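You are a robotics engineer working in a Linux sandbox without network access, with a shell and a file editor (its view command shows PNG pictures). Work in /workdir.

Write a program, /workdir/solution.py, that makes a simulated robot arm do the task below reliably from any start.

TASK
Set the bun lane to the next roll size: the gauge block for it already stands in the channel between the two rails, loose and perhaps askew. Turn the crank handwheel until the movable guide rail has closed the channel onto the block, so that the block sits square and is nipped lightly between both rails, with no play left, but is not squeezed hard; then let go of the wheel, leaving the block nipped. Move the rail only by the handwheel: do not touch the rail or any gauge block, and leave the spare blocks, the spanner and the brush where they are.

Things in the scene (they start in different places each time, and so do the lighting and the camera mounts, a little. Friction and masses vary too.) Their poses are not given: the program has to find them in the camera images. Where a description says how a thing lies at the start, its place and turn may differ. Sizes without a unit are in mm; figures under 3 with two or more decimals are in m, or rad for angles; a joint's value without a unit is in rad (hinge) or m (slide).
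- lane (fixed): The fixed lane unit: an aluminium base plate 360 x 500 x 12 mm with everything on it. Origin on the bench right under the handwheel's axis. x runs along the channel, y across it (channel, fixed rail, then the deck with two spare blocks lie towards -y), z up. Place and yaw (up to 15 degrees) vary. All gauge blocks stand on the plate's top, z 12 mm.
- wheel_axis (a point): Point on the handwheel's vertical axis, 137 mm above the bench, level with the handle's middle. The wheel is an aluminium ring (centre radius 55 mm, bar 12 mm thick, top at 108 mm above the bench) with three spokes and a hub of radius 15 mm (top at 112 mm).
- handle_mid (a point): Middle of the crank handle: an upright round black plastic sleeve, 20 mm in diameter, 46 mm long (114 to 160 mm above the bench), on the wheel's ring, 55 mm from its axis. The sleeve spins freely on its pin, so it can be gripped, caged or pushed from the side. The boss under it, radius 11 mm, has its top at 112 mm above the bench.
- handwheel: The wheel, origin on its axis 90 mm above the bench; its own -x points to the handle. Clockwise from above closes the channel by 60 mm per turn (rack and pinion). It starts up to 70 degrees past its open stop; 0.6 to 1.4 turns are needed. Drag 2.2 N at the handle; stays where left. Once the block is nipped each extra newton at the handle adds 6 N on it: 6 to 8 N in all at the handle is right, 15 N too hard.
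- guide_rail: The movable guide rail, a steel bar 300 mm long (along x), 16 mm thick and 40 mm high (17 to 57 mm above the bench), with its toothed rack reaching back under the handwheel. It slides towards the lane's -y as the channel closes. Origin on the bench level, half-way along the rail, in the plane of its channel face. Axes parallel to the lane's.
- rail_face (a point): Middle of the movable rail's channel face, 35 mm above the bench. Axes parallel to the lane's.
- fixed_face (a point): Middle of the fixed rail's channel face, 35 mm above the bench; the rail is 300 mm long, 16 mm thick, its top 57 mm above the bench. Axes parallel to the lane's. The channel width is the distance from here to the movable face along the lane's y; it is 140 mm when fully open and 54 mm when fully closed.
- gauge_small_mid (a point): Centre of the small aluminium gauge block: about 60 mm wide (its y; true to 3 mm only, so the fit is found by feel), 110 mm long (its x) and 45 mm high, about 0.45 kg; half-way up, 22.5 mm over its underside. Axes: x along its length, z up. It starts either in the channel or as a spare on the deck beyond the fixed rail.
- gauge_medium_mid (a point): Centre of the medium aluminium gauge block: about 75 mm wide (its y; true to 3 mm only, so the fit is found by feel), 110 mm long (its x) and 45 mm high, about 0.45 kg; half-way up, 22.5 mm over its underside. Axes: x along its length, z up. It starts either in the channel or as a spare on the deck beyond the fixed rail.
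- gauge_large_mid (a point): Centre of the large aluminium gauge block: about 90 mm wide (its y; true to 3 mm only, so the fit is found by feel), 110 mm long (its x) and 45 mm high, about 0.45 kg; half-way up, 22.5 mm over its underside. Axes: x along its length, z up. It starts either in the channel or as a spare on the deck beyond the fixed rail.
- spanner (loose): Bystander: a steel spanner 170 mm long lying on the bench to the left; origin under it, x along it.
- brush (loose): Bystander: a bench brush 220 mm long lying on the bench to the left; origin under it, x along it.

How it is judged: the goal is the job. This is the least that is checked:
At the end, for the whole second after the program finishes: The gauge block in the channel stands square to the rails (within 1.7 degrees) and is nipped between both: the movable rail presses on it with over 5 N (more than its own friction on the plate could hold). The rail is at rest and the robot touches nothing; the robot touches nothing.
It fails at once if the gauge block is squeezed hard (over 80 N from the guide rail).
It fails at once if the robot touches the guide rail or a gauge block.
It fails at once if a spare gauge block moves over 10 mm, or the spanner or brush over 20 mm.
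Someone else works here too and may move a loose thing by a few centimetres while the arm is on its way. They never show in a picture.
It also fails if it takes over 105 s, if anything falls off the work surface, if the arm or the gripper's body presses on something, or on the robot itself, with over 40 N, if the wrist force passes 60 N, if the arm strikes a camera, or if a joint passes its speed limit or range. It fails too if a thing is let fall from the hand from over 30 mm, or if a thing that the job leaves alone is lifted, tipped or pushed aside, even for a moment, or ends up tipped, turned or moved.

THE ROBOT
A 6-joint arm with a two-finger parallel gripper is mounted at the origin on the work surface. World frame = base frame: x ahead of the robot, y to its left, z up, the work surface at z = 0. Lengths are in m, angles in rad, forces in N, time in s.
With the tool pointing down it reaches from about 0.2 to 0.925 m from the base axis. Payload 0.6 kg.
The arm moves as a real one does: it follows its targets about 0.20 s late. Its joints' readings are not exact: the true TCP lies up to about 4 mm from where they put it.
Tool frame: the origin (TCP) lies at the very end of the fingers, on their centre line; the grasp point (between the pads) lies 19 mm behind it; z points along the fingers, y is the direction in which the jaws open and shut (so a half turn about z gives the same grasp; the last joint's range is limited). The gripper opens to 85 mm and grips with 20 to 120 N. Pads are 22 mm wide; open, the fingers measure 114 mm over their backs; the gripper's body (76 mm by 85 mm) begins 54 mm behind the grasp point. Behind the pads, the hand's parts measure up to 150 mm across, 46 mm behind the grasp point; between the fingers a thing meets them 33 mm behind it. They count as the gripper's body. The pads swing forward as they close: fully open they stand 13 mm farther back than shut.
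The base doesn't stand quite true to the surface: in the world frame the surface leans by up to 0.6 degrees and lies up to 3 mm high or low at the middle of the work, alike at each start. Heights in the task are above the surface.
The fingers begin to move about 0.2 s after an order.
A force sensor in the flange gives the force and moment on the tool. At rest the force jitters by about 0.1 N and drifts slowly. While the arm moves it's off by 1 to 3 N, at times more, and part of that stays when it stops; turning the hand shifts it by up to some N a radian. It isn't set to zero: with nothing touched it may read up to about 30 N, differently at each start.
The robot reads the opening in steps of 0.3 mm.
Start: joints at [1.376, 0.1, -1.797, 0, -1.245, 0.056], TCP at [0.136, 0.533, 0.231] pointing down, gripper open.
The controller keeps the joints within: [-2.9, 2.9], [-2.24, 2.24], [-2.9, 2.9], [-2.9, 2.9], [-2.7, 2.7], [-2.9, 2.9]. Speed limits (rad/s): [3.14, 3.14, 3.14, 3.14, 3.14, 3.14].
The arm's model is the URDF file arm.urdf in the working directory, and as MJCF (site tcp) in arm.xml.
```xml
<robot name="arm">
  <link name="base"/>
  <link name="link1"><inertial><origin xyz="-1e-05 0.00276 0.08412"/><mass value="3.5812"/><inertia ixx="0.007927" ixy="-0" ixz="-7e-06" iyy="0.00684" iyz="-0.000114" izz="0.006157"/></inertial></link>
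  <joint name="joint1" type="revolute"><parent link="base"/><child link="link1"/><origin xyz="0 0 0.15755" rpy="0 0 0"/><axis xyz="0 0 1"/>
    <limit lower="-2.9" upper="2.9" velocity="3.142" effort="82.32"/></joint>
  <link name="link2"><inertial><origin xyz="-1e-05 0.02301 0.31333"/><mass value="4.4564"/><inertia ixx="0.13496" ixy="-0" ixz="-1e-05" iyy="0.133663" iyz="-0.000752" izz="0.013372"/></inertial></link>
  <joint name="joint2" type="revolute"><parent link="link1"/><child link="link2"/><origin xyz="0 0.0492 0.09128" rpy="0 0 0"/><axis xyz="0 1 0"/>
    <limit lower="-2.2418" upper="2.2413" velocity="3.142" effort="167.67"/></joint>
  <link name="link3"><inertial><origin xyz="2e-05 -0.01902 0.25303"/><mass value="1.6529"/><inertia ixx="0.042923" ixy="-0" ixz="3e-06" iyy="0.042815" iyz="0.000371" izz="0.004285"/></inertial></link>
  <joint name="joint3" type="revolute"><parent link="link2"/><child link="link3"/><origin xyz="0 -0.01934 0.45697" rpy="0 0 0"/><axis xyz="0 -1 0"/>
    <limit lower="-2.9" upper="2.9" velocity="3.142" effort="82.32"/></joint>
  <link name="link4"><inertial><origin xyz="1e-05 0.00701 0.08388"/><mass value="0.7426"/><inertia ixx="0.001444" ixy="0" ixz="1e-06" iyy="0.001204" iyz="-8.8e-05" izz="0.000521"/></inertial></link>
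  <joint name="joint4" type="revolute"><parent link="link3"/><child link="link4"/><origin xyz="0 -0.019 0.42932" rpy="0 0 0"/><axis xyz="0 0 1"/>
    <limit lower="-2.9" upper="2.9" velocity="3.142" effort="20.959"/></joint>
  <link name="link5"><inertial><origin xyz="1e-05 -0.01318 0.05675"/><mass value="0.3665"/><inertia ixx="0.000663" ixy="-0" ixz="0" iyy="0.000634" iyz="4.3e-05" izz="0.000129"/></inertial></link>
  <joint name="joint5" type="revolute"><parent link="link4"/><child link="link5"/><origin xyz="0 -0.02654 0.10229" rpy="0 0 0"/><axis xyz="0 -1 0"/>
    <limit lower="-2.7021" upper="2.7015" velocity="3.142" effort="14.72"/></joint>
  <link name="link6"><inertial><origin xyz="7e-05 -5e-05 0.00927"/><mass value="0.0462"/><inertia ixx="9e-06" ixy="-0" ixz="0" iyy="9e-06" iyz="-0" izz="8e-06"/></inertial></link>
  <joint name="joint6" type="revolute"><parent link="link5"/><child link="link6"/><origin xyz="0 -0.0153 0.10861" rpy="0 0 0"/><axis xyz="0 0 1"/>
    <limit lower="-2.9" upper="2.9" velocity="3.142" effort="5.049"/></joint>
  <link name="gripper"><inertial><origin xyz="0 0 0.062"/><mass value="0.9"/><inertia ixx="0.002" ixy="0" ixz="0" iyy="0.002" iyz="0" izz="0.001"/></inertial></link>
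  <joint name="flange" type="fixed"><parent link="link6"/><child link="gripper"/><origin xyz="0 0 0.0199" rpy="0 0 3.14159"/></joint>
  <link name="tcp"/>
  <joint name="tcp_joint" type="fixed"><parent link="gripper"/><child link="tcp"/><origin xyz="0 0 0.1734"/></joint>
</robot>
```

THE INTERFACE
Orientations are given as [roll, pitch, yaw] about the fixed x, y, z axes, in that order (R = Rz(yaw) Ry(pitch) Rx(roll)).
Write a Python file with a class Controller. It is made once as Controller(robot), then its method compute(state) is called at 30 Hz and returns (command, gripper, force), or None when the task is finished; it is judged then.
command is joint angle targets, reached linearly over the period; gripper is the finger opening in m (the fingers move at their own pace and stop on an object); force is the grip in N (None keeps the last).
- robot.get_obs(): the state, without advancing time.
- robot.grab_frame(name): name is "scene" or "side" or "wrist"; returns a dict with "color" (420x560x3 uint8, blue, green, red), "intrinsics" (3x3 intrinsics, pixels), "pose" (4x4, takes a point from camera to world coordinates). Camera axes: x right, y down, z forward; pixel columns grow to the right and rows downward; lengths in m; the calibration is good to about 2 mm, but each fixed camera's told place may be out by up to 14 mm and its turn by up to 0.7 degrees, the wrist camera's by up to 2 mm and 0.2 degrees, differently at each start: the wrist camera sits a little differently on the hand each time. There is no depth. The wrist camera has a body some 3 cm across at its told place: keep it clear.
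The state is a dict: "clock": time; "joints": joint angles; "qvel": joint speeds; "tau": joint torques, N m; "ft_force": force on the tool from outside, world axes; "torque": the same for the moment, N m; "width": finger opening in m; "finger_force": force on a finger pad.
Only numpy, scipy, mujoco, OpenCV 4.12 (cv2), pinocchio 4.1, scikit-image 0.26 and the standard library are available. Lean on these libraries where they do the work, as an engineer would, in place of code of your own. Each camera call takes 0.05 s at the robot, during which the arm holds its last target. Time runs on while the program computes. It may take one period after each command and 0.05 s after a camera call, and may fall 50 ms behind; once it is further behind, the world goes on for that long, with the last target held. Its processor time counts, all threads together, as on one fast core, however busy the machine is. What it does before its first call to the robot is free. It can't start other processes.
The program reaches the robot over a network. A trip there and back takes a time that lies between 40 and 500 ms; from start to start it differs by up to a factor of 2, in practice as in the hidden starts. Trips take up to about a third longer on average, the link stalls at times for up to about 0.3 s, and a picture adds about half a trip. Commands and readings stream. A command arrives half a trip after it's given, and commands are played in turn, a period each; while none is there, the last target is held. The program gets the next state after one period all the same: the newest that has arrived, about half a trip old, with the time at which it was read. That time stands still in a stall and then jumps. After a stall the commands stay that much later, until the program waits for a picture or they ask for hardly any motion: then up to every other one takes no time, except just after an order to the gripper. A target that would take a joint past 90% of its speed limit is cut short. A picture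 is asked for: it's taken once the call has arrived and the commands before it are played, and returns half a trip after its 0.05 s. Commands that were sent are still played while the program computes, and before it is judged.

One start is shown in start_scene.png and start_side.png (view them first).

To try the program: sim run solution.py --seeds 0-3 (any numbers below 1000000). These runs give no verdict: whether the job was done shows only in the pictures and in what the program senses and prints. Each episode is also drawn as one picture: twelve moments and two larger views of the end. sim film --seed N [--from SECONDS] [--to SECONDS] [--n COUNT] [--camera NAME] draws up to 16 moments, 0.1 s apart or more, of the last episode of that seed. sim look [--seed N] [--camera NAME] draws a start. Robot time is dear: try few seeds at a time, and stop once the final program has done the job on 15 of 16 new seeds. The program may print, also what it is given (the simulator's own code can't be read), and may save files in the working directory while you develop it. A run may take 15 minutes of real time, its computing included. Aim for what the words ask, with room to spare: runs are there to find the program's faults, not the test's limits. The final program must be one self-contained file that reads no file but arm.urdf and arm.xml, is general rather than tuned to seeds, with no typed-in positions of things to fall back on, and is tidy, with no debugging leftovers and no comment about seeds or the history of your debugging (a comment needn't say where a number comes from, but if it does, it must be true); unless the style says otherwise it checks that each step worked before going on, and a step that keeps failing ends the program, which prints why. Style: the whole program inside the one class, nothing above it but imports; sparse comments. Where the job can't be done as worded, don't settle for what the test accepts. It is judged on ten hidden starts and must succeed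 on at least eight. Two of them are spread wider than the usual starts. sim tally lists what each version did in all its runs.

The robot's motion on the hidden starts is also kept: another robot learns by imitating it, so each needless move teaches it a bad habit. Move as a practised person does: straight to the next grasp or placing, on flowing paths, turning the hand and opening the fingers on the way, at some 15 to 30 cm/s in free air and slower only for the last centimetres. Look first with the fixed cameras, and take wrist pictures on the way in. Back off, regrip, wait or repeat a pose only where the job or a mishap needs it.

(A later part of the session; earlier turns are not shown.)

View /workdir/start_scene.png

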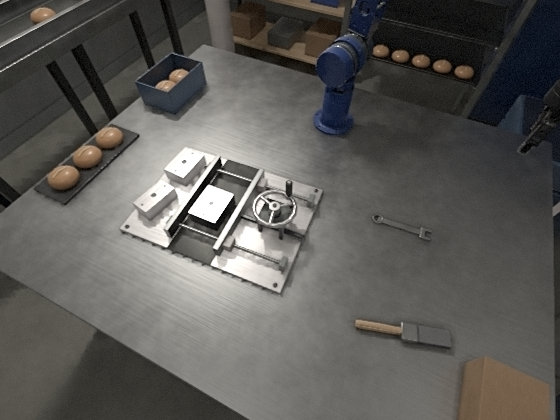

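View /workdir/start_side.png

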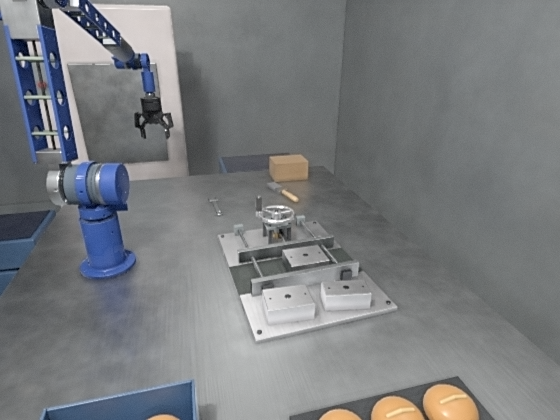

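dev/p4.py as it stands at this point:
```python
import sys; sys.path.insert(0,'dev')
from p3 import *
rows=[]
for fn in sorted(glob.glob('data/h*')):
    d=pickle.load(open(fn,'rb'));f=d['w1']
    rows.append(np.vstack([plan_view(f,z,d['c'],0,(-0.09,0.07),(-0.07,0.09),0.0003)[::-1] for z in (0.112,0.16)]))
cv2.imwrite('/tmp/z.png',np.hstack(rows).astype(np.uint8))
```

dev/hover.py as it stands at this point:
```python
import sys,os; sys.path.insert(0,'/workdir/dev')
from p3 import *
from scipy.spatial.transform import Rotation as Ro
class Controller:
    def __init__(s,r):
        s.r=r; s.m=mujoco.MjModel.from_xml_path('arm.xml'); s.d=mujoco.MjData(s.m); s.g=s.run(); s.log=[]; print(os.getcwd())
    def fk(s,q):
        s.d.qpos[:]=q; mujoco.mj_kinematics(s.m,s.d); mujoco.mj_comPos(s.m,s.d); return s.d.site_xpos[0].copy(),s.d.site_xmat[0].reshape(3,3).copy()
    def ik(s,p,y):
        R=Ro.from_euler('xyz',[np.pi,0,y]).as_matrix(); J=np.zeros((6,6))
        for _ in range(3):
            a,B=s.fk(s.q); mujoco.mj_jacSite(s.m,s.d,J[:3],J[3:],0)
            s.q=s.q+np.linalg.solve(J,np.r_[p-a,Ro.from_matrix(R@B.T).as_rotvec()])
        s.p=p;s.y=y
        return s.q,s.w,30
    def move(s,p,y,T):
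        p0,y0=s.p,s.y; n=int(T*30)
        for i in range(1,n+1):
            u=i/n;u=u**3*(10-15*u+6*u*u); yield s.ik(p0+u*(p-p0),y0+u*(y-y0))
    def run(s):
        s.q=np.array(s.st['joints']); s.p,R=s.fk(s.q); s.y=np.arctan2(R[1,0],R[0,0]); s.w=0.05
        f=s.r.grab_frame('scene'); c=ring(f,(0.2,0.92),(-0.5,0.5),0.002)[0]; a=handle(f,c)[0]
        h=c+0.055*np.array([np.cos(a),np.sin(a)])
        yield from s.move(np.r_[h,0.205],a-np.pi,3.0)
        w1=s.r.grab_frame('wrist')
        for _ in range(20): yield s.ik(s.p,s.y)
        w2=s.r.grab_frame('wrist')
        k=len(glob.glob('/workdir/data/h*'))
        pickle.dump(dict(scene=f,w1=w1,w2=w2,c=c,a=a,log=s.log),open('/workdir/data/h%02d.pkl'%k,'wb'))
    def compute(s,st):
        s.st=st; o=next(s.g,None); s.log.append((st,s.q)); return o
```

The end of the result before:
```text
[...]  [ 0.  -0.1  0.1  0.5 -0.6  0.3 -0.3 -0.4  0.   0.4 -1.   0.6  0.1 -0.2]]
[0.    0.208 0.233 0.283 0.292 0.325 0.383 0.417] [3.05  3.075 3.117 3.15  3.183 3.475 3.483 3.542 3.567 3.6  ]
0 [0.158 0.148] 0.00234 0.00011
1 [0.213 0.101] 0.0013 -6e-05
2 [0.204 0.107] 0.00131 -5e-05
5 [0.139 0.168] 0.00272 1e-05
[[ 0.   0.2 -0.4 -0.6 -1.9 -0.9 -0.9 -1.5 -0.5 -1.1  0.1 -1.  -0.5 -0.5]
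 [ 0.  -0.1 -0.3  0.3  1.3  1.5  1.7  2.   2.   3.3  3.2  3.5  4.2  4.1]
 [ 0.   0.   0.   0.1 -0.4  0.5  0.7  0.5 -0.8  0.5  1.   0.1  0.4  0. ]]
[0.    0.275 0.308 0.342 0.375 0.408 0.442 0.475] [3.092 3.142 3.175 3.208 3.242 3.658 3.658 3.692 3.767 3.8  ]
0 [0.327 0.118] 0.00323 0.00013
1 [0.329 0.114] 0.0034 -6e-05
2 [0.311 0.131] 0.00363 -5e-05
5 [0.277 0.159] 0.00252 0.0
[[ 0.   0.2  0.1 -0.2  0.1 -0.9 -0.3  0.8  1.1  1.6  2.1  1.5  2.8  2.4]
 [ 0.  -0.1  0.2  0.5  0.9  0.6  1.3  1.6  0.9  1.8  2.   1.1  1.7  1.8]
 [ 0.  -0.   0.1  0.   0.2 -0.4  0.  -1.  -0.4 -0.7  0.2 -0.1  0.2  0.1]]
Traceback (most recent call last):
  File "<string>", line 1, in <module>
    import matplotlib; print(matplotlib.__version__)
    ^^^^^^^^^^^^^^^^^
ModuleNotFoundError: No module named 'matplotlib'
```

```bash
cd /workdir; cat > solution.py <<'E'
import cv2
import mujoco
import numpy as np
from scipy.ndimage import map_coordinates
from scipy.optimize import minimize
from scipy.spatial.transform import Rotation


class Controller:
    """Cranks the guide rail onto the gauge block and leaves it lightly nipped."""

    DT = 1 / 30
    CRANK = 0.055
    FEED = 0.060 / (2 * np.pi)  # rail travel per radian of the wheel
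    FULL_OPEN = 0.140
    BLOCK_LENGTH = 0.110
    Z_BLOCK, Z_RING, Z_HUB, Z_CAP = 0.057, 0.103, 0.112, 0.161
    Z_HOVER, Z_GRIP = 0.205, 0.127
    OPENING, GRIP_FORCE = 0.050, 30.0

    class Failure(Exception):
        pass

    def __init__(self, robot):
        cv2.setNumThreads(1)
        self.robot = robot
        self.model = mujoco.MjModel.from_xml_path("arm.xml")
        self.data = mujoco.MjData(self.model)
        self.steps = self.job()

    def compute(self, state):
        self.state = state
        try:
            return next(self.steps, None)
        except self.Failure as why:
            print("Stopped:", why)
            return None

    # Job

    def job(self):
        self.q = np.array(self.state["joints"])
        self.target, rot = self.fk(self.q)
        self.yaw = np.arctan2(rot[1, 0], rot[0, 0])
        self.opening = self.OPENING
        self.survey()
        yield from self.take_handle()
        yield from self.crank()
        yield from self.let_go()

    def take_handle(self):
        yield from self.move(self.on_crank(self.angle, self.Z_HOVER), self.angle - np.pi, 0.22)
        self.locate_handle(self.robot.grab_frame("wrist"))
        yield from self.move(self.on_crank(self.angle, self.Z_GRIP), self.yaw, 0.08)
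        yield from self.hold(0.5)
        self.zero = self.force()
        self.opening = 0.0
        yield from self.hold(1.5)
        print('grip', self.state['width'], self.state['finger_force'], self.force()-self.zero)

    def crank(self):
        goal = self.stop_angle - (self.FULL_OPEN - self.block_width) / self.FEED
        print('angle,goal', self.angle, goal)
        v = 0
        base = None
        while True:
            p = self.tcp()[:2] - self.axis
            r = p / np.linalg.norm(p); t = np.array([r[1], -r[0]])
            f = (self.force() - self.zero)[:2]
            left = (self.angle - goal) * self.CRANK - 0.02
            v = min(v + 0.1 * self.DT, 0.05, max(0.004, np.sqrt(max(0, 2 * 0.04 * left))))
            self.axis = self.axis + r * np.clip(f @ r, -10, 10) * 0.0002 * self.DT * (v/0.05)
            self.angle -= v * self.DT / self.CRANK
            if left < -0.004 and base is None: base = -f @ t
            if -f @ t > (12 if base is None else base + 4) or left < -0.05 or abs(f @ r) > 25: break
            yield self.command(self.on_crank(self.angle, self.Z_GRIP), self.yaw)
        print('stop', self.angle, base, f @ t)
        yield from self.hold(2)

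    def let_go(self):
        self.opening = self.OPENING
        yield from self.hold(1.2)
        yield from self.move(np.r_[self.target[:2], self.Z_HOVER], self.yaw, 0.1)

    # Motion

    def fk(self, q):
        self.data.qpos[:] = q
        mujoco.mj_kinematics(self.model, self.data)
        return self.data.site_xpos[0].copy(), self.data.site_xmat[0].reshape(3, 3).copy()

    def tcp(self):
        return self.fk(self.state["joints"])[0]

    def force(self):
        return np.array(self.state["ft_force"])

    def on_crank(self, angle, z):
        return np.r_[self.axis + self.CRANK * self.unit(angle), z]

    def command(self, target, yaw):
        wanted = Rotation.from_euler("xyz", [np.pi, 0, yaw]).as_matrix()
        jac = np.zeros((6, 6))
        for _ in range(3):
            pos, rot = self.fk(self.q)
            mujoco.mj_comPos(self.model, self.data)
            mujoco.mj_jacSite(self.model, self.data, jac[:3], jac[3:], 0)
            error = np.r_[target - pos, Rotation.from_matrix(wanted @ rot.T).as_rotvec()]
            self.q = self.q + np.linalg.solve(jac, error)
        self.target, self.yaw = target, yaw
        return self.q, self.opening, self.GRIP_FORCE

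    def move(self, target, yaw, speed):
        start, yaw0 = self.target, self.yaw
        duration = max(np.linalg.norm(target - start) / speed, abs(yaw - yaw0), 0.4)
        for u in np.linspace(0, 1, int(duration / self.DT) + 1)[1:]:
            s = u * u * (3 - 2 * u)
            yield self.command(start + s * (target - start), yaw0 + s * (yaw - yaw0))

    def hold(self, seconds):
        for _ in range(round(seconds / self.DT)):
            yield self.command(self.target, self.yaw)

    # Vision

    def survey(self):
        """Finds the wheel, its handle, the lane's yaw and the block with the fixed cameras."""
        frames = [self.robot.grab_frame(name) for name in ("scene", "side")]
        rings = [self.find_round(f, self.Z_RING, (0.56, 0.0), 0.42, 0.002, {0.050: 1, 0.060: -1})
                 for f in frames]
        centres = [centre for centre, _ in rings]
        self.axis = np.mean(centres, axis=0)
        lane_yaw = self.find_lane_yaw(frames[0], centres[0])
        self.stop_angle = lane_yaw + np.pi
        angles = self.stop_angle - np.radians(np.arange(-15, 100))
        score = sum(self.handle_score(f, c, angles) for f, c in zip(frames, centres))
        self.angle = angles[np.argmax(score)]
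        self.block_width, skew, sc = self.find_block(frames[0], centres[0], lane_yaw)
        print('survey', rings, np.degrees([lane_yaw, self.angle, skew]), self.block_width, sc)

    def locate_handle(self, frame):
        hub, hub_score = self.find_round(frame, self.Z_HUB, self.axis, 0.06, 0.0005, {0.006: 1, 0.0145: -1})
        guess = hub + self.CRANK * self.unit(self.angle)
        cap, cap_score = self.find_round(frame, self.Z_CAP, guess, 0.06, 0.0005, {0.0055: -1, 0.010: 1})
        arm = cap - hub
        print('wrist', hub, hub_score, cap_score, np.linalg.norm(arm), np.degrees(np.arctan2(arm[1], arm[0])))
        self.axis = hub
        self.angle = np.arctan2(arm[1], arm[0]) % (2 * np.pi)

    @staticmethod
    def unit(angle):
        return np.stack([np.cos(angle), np.sin(angle)], axis=-1)

    @staticmethod
    def grey(frame):
        return cv2.cvtColor(frame["color"], cv2.COLOR_BGR2GRAY).astype(np.float32)

    def plan_view(self, frame, z, centre, yaw, half, res):
        """The level plane at height z, with columns along yaw and centre in the middle pixel."""
        nx, ny = np.round(np.broadcast_to(half, 2) / res).astype(int)
        c, s = np.cos(yaw), np.sin(yaw)
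        plane = np.array([[c, -s, centre[0]], [s, c, centre[1]], [0, 0, z], [0, 0, 1]])
        grid = np.array([[res, 0, -nx * res], [0, res, -ny * res], [0, 0, 1]])
        warp = frame["intrinsics"] @ np.linalg.inv(frame["pose"])[:3] @ plane @ grid
        return cv2.warpPerspective(self.grey(frame), warp, (2 * nx + 1, 2 * ny + 1),
                                   flags=cv2.INTER_LINEAR | cv2.WARP_INVERSE_MAP,
                                   borderMode=cv2.BORDER_REPLICATE)

    @staticmethod
    def edges(view):
        """Gradients that saturate, so that shape counts for more than contrast."""
        smooth = cv2.GaussianBlur(np.log(view + 10), (0, 0), 0.9)
        gx = cv2.Sobel(smooth, cv2.CV_32F, 1, 0, scale=1 / 8)
        gy = cv2.Sobel(smooth, cv2.CV_32F, 0, 1, scale=1 / 8)
        norm = np.hypot(gx, gy) + 0.04
        return gx / norm, gy / norm

    def find_round(self, frame, z, near, half, res, circles):
        """Best centre and its score for circles {radius: +1 if brighter outside, else -1}."""
        gx, gy = self.edges(self.plan_view(frame, z, near, 0, half, res))
        n = int(max(circles) / res) + 4
        y, x = np.mgrid[-n:n + 1, -n:n + 1] * res
        r = np.hypot(x, y) + 1e-9
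        bands = {radius: np.exp(-((r - radius) / res) ** 2) for radius in circles}
        weight = sum(circles[k] * band / band.sum() for k, band in bands.items()) / len(circles)
        score = cv2.filter2D(gx, -1, weight * x / r) + cv2.filter2D(gy, -1, weight * y / r)
        _, best, _, pixel = cv2.minMaxLoc(score[n:-n, n:-n])
        return np.array(near) + (np.array(pixel) + n - len(score) // 2) * res, best

    def sample(self, frame, image, points):
        pixels = (points - frame["pose"][:3, 3]) @ frame["pose"][:3, :3] @ frame["intrinsics"].T
        return map_coordinates(image, [pixels[..., k] / pixels[..., 2] for k in (1, 0)],
                               order=1, mode="nearest")

    def handle_score(self, frame, axis, angles):
        """How much darker than its flanks an upright sleeve at each angle would be."""
        foot = axis + self.CRANK * self.unit(angles)
        ray = foot - frame["pose"][:2, 3]
        across = self.unit(np.arctan2(ray[:, 1], ray[:, 0]) + np.pi / 2)
        offsets = np.array([-0.014, -0.006, 0, 0.006, 0.014])
        points = np.zeros((len(angles), len(offsets), 10, 3))
        points[..., :2] = (foot[:, None] + offsets[:, None] * across[:, None])[:, :, None]
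        points[..., 2] = np.linspace(0.116, 0.150, 10)
        level = self.sample(frame, np.log(self.grey(frame) + 10), points)
        return (level[:, [0, -1]].min(1) - level[:, 1:-1].mean(1)).mean(1)

    def channel_middle(self, axis, lane_yaw):
        return axis + 0.18 * self.unit(lane_yaw - np.pi / 2)

    def find_lane_yaw(self, frame, axis):
        """The yaw at which the rails' edges line up best with the rows of a plan view."""
        def alignment(yaw, res):
            view = self.plan_view(frame, self.Z_BLOCK, self.channel_middle(axis, yaw), yaw, (0.15, 0.10), res)
            gy = self.edges(view)[1]
            clear = np.abs(np.linspace(-0.10, 0.10, len(gy))) > 0.055
            return np.sum(gy.mean(1)[clear] ** 2)

        yaw = 0.0
        for span, count, res in ((30, 31, 0.003), (2, 17, 0.0015)):
            yaw = max(yaw + np.radians(np.linspace(-span, span, count)), key=lambda a: alignment(a, res))
        return yaw

    def find_block(self, frame, axis, lane_yaw):
        """Width, skew and match score of the bright rectangle in the dark channel."""
        middle, res = self.channel_middle(axis, lane_yaw), 0.002
        along = round(self.BLOCK_LENGTH / 2 / res)
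        best = (-np.inf,)
        for yaw in lane_yaw + np.radians(np.arange(-24, 25, 3)):
            gx, gy = self.edges(self.plan_view(frame, self.Z_BLOCK, middle, yaw, (0.13, 0.09), res))
            sides, ends = cv2.blur(gy, (2 * along - 3, 1)), cv2.blur(gx, (1, 27))
            ends = np.roll(ends, along, 1) - np.roll(ends, -along, 1)
            for across in range(13, 25):
                score = (ends + np.roll(sides, across, 0) - np.roll(sides, -across, 0)) / 4
                _, top, _, (i, j) = cv2.minMaxLoc(score[25:-25, along:-along])
                if top > best[0]:
                    offset = (np.array([i + along, j + 25]) - np.array(score.shape[::-1]) // 2) * res
                    centre = middle + offset @ self.unit(np.array([yaw, yaw + np.pi / 2]))
                    best = (top, centre, yaw, 2 * across * res)
        score, centre, yaw, width = best

        image = self.grey(frame)
        run = np.linspace(-0.8, 0.8, 40)
        normals = np.repeat([[1, 0], [-1, 0], [0, 1], [0, -1]], len(run), axis=0)
        outline = normals + np.tile(run, 4)[:, None] * normals[:, ::-1]

        def cost(p):
            axes = self.unit(yaw + p[2] / 60 + np.array([0, np.pi / 2]))
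            rim = outline * (np.array([self.BLOCK_LENGTH, width]) + p[3:] / 1000) / 2
            xy = centre + p[:2] / 1000 + np.array([rim - 0.0015 * normals, rim + 0.0015 * normals]) @ axes
            inside, outside = self.sample(frame, image, np.dstack([xy, np.full(xy.shape[:2], self.Z_BLOCK)]))
            return np.mean(outside - inside)

        fit = minimize(cost, np.zeros(5), method="Powell", options={"xtol": 0.05, "ftol": 1e-3}).x
        length = self.BLOCK_LENGTH + fit[3] / 1000
        print('block raw', length, width + fit[4] / 1000)
        return (width + fit[4] / 1000), yaw + fit[2] / 60 - lane_yaw, score
E
cat > dev/off.py <<'E'
import sys,glob,pickle,time; sys.path.insert(0,'.')
import numpy as np; np.set_printoptions(precision=4,suppress=True,linewidth=200)
from solution import Controller
class R:
    def grab_frame(s,n): return s.d[n]
r=R();c=Controller(r)
for fn in sorted(glob.glob('data/g*')):
    r.d=pickle.load(open(fn,'rb'));t=time.process_time();c.survey();print(time.process_time()-t)
for fn in sorted(glob.glob('data/h*')):
    d=pickle.load(open(fn,'rb'))
    for k in ('w1','w2'):
        c.axis=d['c'];c.angle=d['a'];t=time.process_time();c.locate_handle(d[k]);print(time.process_time()-t)
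E
python3 dev/off.py
```

```text
block raw 0.11034170067570422 0.07837545174310794
survey [(array([ 0.534, -0.05 ]), 0.5780510902404785), (array([ 0.534, -0.058]), 0.5847915410995483)] [-14.     127.      -5.5731] 0.07837545174310794 0.8693811893463135
0.09838862400000004
block raw 0.10832951868521407 0.08736987553083105
survey [(array([0.55 , 0.142]), 0.38942375779151917), (array([0.552, 0.124]), 0.38848811388015747)] [  2.5    139.5      5.1844] 0.08736987553083105 0.8781370520591736
0.09376686999999984
block raw 0.10792420581611518 0.087670352045808
survey [(array([0.566, 0.138]), 0.4900822043418884), (array([0.588, 0.156]), 0.511324405670166)] [-11.5    125.5      1.2243] 0.087670352045808 0.8893080353736877
0.0992348209999998
block raw 0.10747731298305509 0.05844480794372529
survey [(array([0.514, 0.076]), 0.5397518873214722), (array([0.5  , 0.052]), 0.44164180755615234)] [ 12.75   180.75     1.0788] 0.05844480794372529 0.8701130151748657
0.10385196699999999
block raw 0.11101991420024959 0.058920284126816005
survey [(array([0.582, 0.004]), 0.4281254708766937), (array([ 0.588, -0.002]), 0.5163751244544983)] [-12.     103.      -4.3572] 0.058920284126816005 0.8694729208946228
0.11079102600000001
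block raw 0.10987004487653655 0.08784260798211263
survey [(array([0.488, 0.108]), 0.5990853905677795), (array([0.49 , 0.116]), 0.5900998115539551)] [ -8.    132.      0.426] 0.08784260798211263 0.8571142554283142
0.10777725800000004
block raw 0.10880841018460184 0.0885744809843911
survey [(array([0.518, 0.03 ]), 0.5361679792404175), (array([0.52 , 0.054]), 0.47335511445999146)] [ -3.75   163.25     3.7295] 0.0885744809843911 0.8655176758766174
0.09602543500000005
block raw 0.10990328831308128 0.07980194500348324
survey [(array([0.518, 0.072]), 0.6136005520820618), (array([0.514, 0.102]), 0.5710735321044922)] [ -6.     141.      -2.7718] 0.07980194500348324 0.9120125770568848
0.09632191200000007
block raw 0.11010804114120652 0.08909081942901138
survey [(array([0.482, 0.052]), 0.38868188858032227), (array([0.466, 0.04 ]), 0.4978388547897339)] [  8.     143.      -0.9832] 0.08909081942901138 0.8459498882293701
0.09501811700000018
block raw 0.10744285824125742 0.05923119233602444
survey [(array([ 0.516, -0.056]), 0.5753273963928223), (array([ 0.508, -0.062]), 0.5235563516616821)] [  8.     139.      -1.9382] 0.05923119233602444 0.8921340107917786
0.096734659
wrist [0.566  0.2115] 0.6736410856246948 0.6325492262840271 0.055230608042767665 107.78754734491054
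0.0181698189999997
wrist [0.566 0.212] 0.6546723246574402 0.6151045560836792 0.054754723186321054 107.94738028279917
0.017533962000000347
wrist [0.6095 0.011 ] 0.6612078547477722 0.6342025399208069 0.05462459879049723 110.61774896155738
0.017976765000000228
wrist [0.6095 0.0115] 0.6579497456550598 0.6343362331390381 0.05433650632914789 111.29688165848428
0.017441911999999782
wrist [ 0.521 -0.052] 0.7418467998504639 0.6097484230995178 0.05495654229358318 160.70427893298933
0.017579067000000226
wrist [ 0.521 -0.052] 0.7282023429870605 0.5968360900878906 0.05448487999059729 160.53053283795012
0.01751758400000014
```

```bash
cd /workdir; cat > dev/logged.py <<'E'
import sys,os,pickle,glob,time,numpy as np
sys.path.insert(0,'/workdir')
import solution
np.set_printoptions(precision=4,suppress=True,linewidth=200)
class Rec:
    def __init__(s,r): s.r=r; s.frames=[]
    def get_obs(s): return s.r.get_obs()
    def grab_frame(s,n):
        f=s.r.grab_frame(n); s.frames.append((n,f)); return f
class Controller(solution.Controller):
    def __init__(s,r):
        super().__init__(Rec(r)); s.log=[]
    def compute(s,st):
        o=super().compute(st)
        s.log.append(dict(st=st,target=s.target.copy(),tcp=s.tcp(),axis=np.array(getattr(s,'axis',[0,0])),angle=getattr(s,'angle',0),op=s.opening,zero=np.array(getattr(s,'zero',np.zeros(3)))))
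        if o is None:
            for n in ('scene','side','wrist'): s.robot.grab_frame(n)
            fn='/workdir/data/r%d.pkl'%(time.time()*1000); print(fn)
            pickle.dump(dict(log=s.log,frames=s.robot.frames,w=getattr(s,'block_width',0),stop=getattr(s,'stop_angle',0)),open(fn,'wb'))
        return o
E
cat > dev/plot.py <<'E'
import sys,pickle,glob,numpy as np,cv2
def panel(t,ys,name,W=1500,H=200):
    im=np.full((H,W,3),255,np.uint8); lo=min(np.min(y) for y in ys);hi=max(np.max(y) for y in ys)+1e-6
    X=lambda v:(50+(v-t[0])/(t[-1]-t[0])*(W-60)); Y=lambda v:H-10-(v-lo)/(hi-lo)*(H-20)
    st=10**np.floor(np.log10((hi-lo)/2)); st*=2 if (hi-lo)/st>10 else 1
    for v in np.arange(np.ceil(lo/st)*st,hi,st):
        cv2.line(im,(50,int(Y(v))),(W,int(Y(v))),(220,220,220));cv2.putText(im,'%.4g'%round(v,6),(2,int(Y(v))+4),0,.4,(0,0,0))
    for v in np.arange(np.ceil(t[0]),t[-1]):
        cv2.line(im,(int(X(v)),0),(int(X(v)),H),(220,220,220));cv2.putText(im,'%d'%v,(int(X(v)),H-2),0,.4,(0,0,0))
    for y,c in zip(ys,[(0,0,220),(0,150,0),(220,0,0),(0,0,0)]): cv2.polylines(im,[np.c_[X(t),Y(y)].astype(np.int32)],False,c,1,cv2.LINE_AA)
    cv2.putText(im,name,(60,15),0,.5,(0,0,0)); return im
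def load(fn):
    D=pickle.load(open(fn,'rb'));L=D['log']
    g=lambda k:np.array([l[k] for l in L]); s=lambda k:np.array([l['st'][k] for l in L])
    o=dict(t=s('clock'),F=s('ft_force')-L[-1]['zero'],p=g('tcp'),u=g('target'),c=g('axis'),op=g('op'),w=s('width'),ff=s('finger_force'),D=D,M=s('torque'),tau=s('tau'),q=s('joints'))
    k=np.where(o['op']==0)[0]; o['k']=k; k2=k[len(k)//8:]
    P=o['p'][k2,:2]; a=np.linalg.lstsq(np.c_[2*P,np.ones(len(P))],(P**2).sum(1),rcond=None)[0]; o['cf']=a[:2]
    d=o['p'][:,:2]-a[:2]; o['r']=np.linalg.norm(d,axis=1); e=d/o['r'][:,None]; o['th']=np.unwrap(np.arctan2(e[:,1],e[:,0])); o['th']-=o['th'][k[0]]-o['th'][k[0]]%(2*np.pi)
    du=o['u'][:,:2]-a[:2]; o['ru']=np.linalg.norm(du,axis=1); o['thu']=np.unwrap(np.arctan2(du[:,1],du[:,0])); o['thu']-=o['thu'][k[0]]-o['thu'][k[0]]%(2*np.pi)
    o['Fr']=(o['F'][:,:2]*e).sum(1); o['Ft']=-(o['F'][:,0]*e[:,1]-o['F'][:,1]*e[:,0]); return o
if __name__=='__main__':
    ims=[]
    for fn in sorted(glob.glob('data/r*'))[-int(sys.argv[1]):]:
        o=load(fn);k=o['k'];S=slice(k[0]-15,len(o['t']));t=o['t'][S]
        print(fn,'centre fit',o['cf'],'first',o['c'][k[0]],'last',o['c'][-1])
        goal=o['D']['stop']-(0.14-o['D']['w'])/0.06*2*np.pi
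        ims+=[panel(t,[o['Ft'][S],o['Fr'][S],o['F'][S,2]],'Ft red, Fr green, Fz blue',H=260)]
        if len(sys.argv)>2: ims+=[panel(t,[o['r'][S]*1e3,o['ru'][S]*1e3],'radius meas, cmd'),panel(t,[np.clip((goal-o[x][S])*55,-15,30) for x in ('th','thu')],'mm past goal',H=300),panel(t,[o['w'][S]*1e3,o['ff'][S]],'width, finger')]
    cv2.imwrite('/tmp/z.png',np.vstack(ims))
E
sim run dev/logged.py --seeds 10-10; python3 dev/plot.py 1 a
```

View /tmp/z.png

```text
seed 10: ran (25.79 s)
  peaks (forces smoothed over 0.04 s; joint_speed as a share of its limit): {'wrist_N': 13.02, 'joint_speed': 0.26}
  printed:
    block raw 0.10854748477535353 0.0885754203417811
    survey [(array([ 0.52 , -0.044]), 0.6473663449287415), (array([ 0.52 , -0.026]), 0.5234067440032959)] [-10.75   164.25     5.1713] 0.0885754203417811 0.8549509048461914
    wrist [ 0.521 -0.052] 0.7436230778694153 0.6183862686157227 0.054636978862151596 160.28734805816936
    grip 0.019136 33.005383014678955 [-1.5353  1.6228  5.4183]
    angle,goal 2.7975419729051945 -2.4311996299397185
    stop -2.5462717666411585 2.6118647759724842 -6.970383573857125
    /workdir/data/r1799218522355.pkl
seed 10 drawn, picture: /workdir/pics/film_14_10.png
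1 run
data/r1799218522355.pkl centre fit [ 0.52049861 -0.05377499] first [ 0.521 -0.052] last [ 0.52026406 -0.05332992]
```

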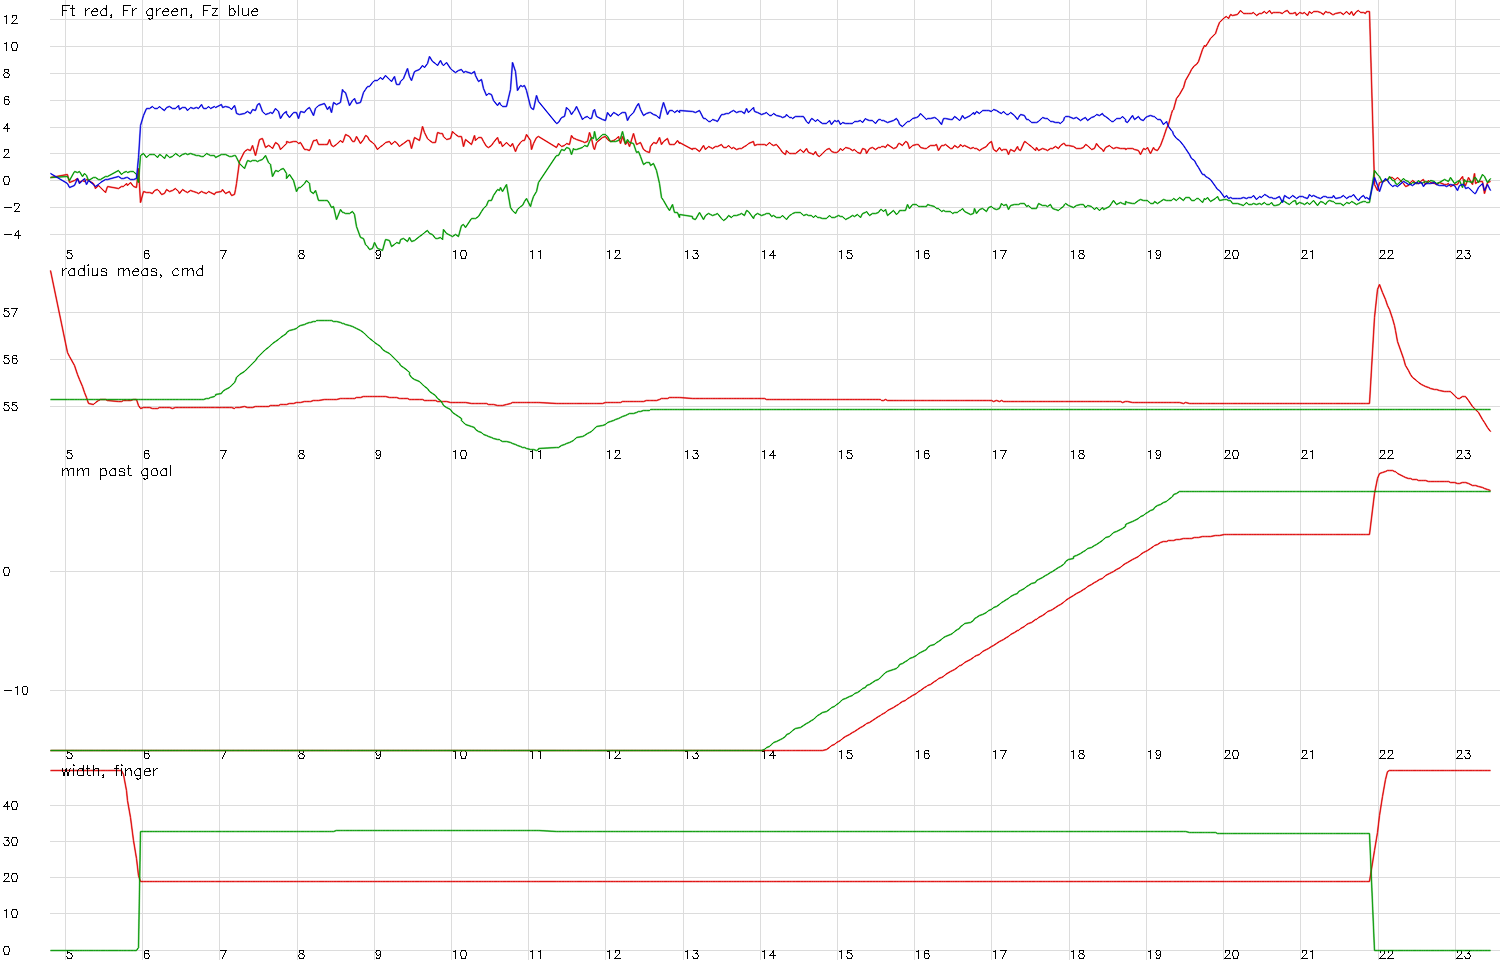

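```bash
cd /workdir; python3 - <<'E'
s=open('solution.py').read()
a=s.index("        yield from self.move(self.on_crank(self.angle, self.Z_GRIP), self.yaw, 0.08)"); b=s.index("    def let_go")
s=s[:a]+'''        yield from self.move(self.on_crank(self.angle, self.Z_GRIP), self.yaw, 0.10)
        yield from self.hold(0.2)
        self.opening = 0.0
        while self.state["finger_force"] < 10:
            if self.state["width"] > 0.03:
                self.zero = self.force()
            yield from self.hold(self.DT)
        print('grip', self.state['width'], self.state['finger_force'], self.force()-self.zero)

    def crank(self):
        goal = self.stop_angle - (self.FULL_OPEN - self.block_width) / self.FEED
        self.fitted_axis, self.axis_cov = self.axis.copy(), np.eye(2) * 0.002 ** 2
        self.wheel = self.angle
        pushes = []
        speed = 0
        while (left := (self.angle - goal) * self.CRANK - 0.014) > 0:
            speed = min(speed + 0.2 * self.DT, 0.11, np.sqrt(0.004 ** 2 + 2 * 0.1 * left))
            pushes.append(self.feel()[0])
            yield self.turn(speed)
        sent = [(self.state["clock"], self.angle)]
        touched = False
        good = 0
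        while good < 10:
            push = self.feel()[0]
            if not touched:
                pushes.append(push)
                drag = np.median(pushes[-30:])
                touched = np.mean(pushes[-2:]) > drag + 1.5
            sent.append((self.state["clock"], self.angle))
            pending = (np.interp(self.state["clock"] - 0.42, *np.transpose(sent)) - self.angle) * self.CRANK
            short = drag + 4.7 - push
            good = good + 1 if short < 0.6 else 0
            if (goal - self.angle) * self.CRANK > 0.03: break
            yield self.turn(np.clip((short / 2500 - pending) / 0.15, 0, 0.004))
        print('nip', drag, push, (goal - self.wheel) * 55)
        self.drag = drag

    def feel(self):
        """Tracks the wheel's axis and angle; returns the push along and across the handle's path."""
        arm = self.tcp()[:2] - self.fitted_axis
        out = arm / np.linalg.norm(arm)
        step = (np.arctan2(out[1], out[0]) - self.wheel + np.pi) % (2 * np.pi) - np.pi
        self.wheel += step
        gain = self.axis_cov @ out / (out @ self.axis_cov @ out + 0.00015 ** 2 / (abs(step) + 1e-6))
        self.fitted_axis = self.fitted_axis + gain * (np.linalg.norm(arm) - self.CRANK)
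        self.axis_cov = self.axis_cov - np.outer(gain, out @ self.axis_cov)
        force = (self.force() - self.zero)[:2]
        return force @ [-out[1], out[0]], force @ out

    def turn(self, speed):
        self.angle -= speed * self.DT / self.CRANK
        self.axis = self.axis + 0.2 * (self.fitted_axis - self.axis)
        radius = np.hypot(self.CRANK, speed * 0.12)  # the lagging arm cuts inside the commanded circle
        return self.command(np.r_[self.axis + radius * self.unit(self.angle), self.Z_GRIP], self.yaw)

'''+s[b:]
s=s.replace("OPENING, GRIP_FORCE = 0.050, 30.0","OPENING, GRIP_FORCE = 0.045, 25.0")
open('solution.py','w').write(s)
E
cat > dev/hyst.py <<'E'
import sys; sys.path.insert(0,'/workdir/dev')
import logged
class Controller(logged.Controller):
    def let_go(s):
        yield from s.hold(0.7)
        while s.feel()[0]>s.drag-2.0: yield s.turn(-0.0007)
        yield from s.hold(3)
        while s.feel()[0]<s.drag+5.5: yield s.turn(0.0007)
        yield from super().let_go()
E
sim run dev/hyst.py --seeds 11-12; python3 dev/plot.py 2 a
```

View /tmp/z.png

```text
seed 11: ran (35.68 s)
  peaks (forces smoothed over 0.04 s; joint_speed as a share of its limit): {'wrist_N': 13.21, 'joint_speed': 0.22}
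  printed:
    block raw 0.10982851438641855 0.07690502433080262
    survey [(array([ 0.602, -0.002]), 0.4411576986312866), (array([0.612, 0.032]), 0.44761860370635986)] [-13.    107.      0.458] 0.07690502433080262 0.9222895503044128
    wrist [0.61   0.0105] 0.6821566820144653 0.6721438765525818 0.054719949027611035 110.9669934950911
    grip 0.019136 29.378593862056732 [-1.1618  0.253   4.3739]
    nip 2.4215565226863656 6.901446517241079 0.20518131836166686
    /workdir/data/r1799218652629.pkl
seed 12: ran (38.76 s)
  peaks (forces smoothed over 0.04 s; joint_speed as a share of its limit): {'wrist_N': 14.78, 'joint_speed': 0.29}
  printed:
    block raw 0.1082110340453886 0.05738854328341903
    survey [(array([0.572, 0.206]), 0.5757333040237427), (array([0.552, 0.22 ]), 0.3835076093673706)] [ -9.75   104.25    -4.2013] 0.05738854328341903 0.8613721132278442
    wrist [0.566  0.2115] 0.6911050081253052 0.6736429333686829 0.05485995977606821 107.54569601864172
    grip 0.019435 28.68453025817871 [-0.6095 -0.6917  3.6286]
    nip 2.7221213180165247 7.03065190224341 -3.8793259199106744
    /workdir/data/r1799218653666.pkl
seed 11 drawn, picture: /workdir/pics/film_16_11.png
seed 12 drawn, picture: /workdir/pics/film_16_12.png
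2 run
data/r1799218652629.pkl centre fit [0.61070481 0.01062084] first [0.61   0.0105] last [0.61059304 0.01051572]
data/r1799218653666.pkl centre fit [0.56588996 0.21159033] first [0.566  0.2115] last [0.56594474 0.21148018]
```

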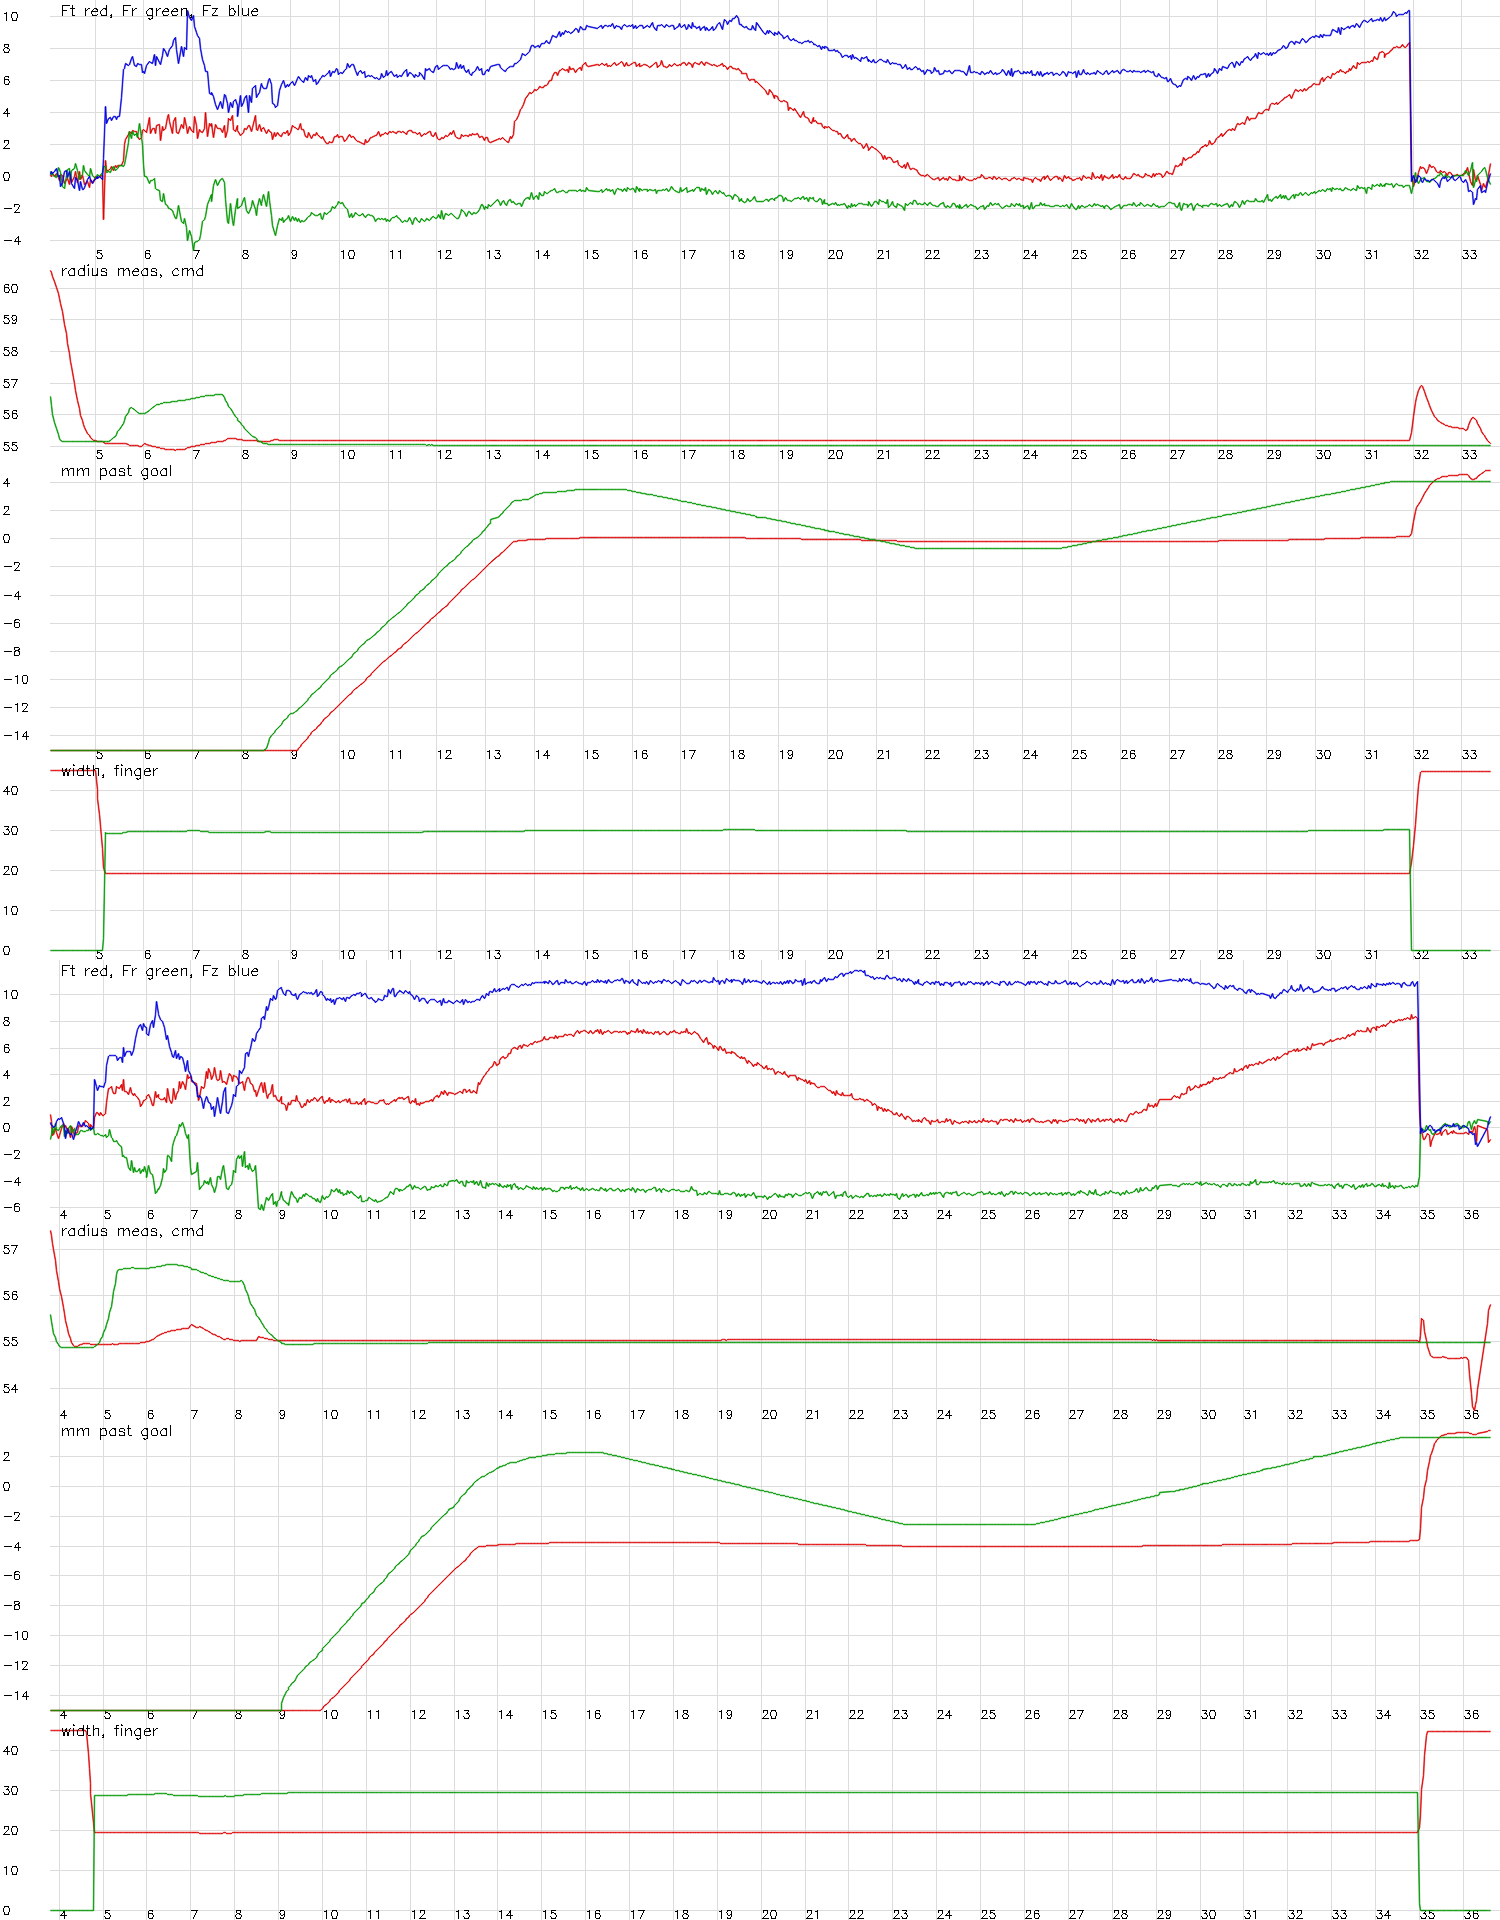

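```bash
cd /workdir; cat > dev/hy.py <<'E'
import sys; sys.path.insert(0,'dev')
from plot import *
ims=[]
for fn in sorted(glob.glob('data/r*'))[-int(sys.argv[1]):]:
    o=load(fn);k=o['k'];x=-o['th']*55; x-=x[k[-1]]; k=k[x[k]>-0.8]
    im=np.full((600,800,3),255,np.uint8)
    X=lambda v:int(700+v*800);Y=lambda v:int(520-v*50)
    for v in np.arange(-.8,.11,.1): cv2.line(im,(X(v),0),(X(v),600),(220,220,220));cv2.putText(im,'%.1f'%v,(X(v),595),0,.4,(0,0,0))
    for v in range(-1,11): cv2.line(im,(0,Y(v)),(800,Y(v)),(220,220,220));cv2.putText(im,'%d'%v,(0,Y(v)),0,.4,(0,0,0))
    cm=cv2.applyColorMap(np.linspace(0,255,len(k)).astype(np.uint8)[None],cv2.COLORMAP_JET)[0]
    for i,c in zip(k,cm): cv2.circle(im,(X(x[i]),Y(o['Ft'][i])),2,c.tolist(),-1)
    ims.append(im)
cv2.imwrite('/tmp/z.png',np.hstack(ims))
E
python3 dev/hy.py 2
```

View /tmp/z.png

View /workdir/pics/film_16_12.png

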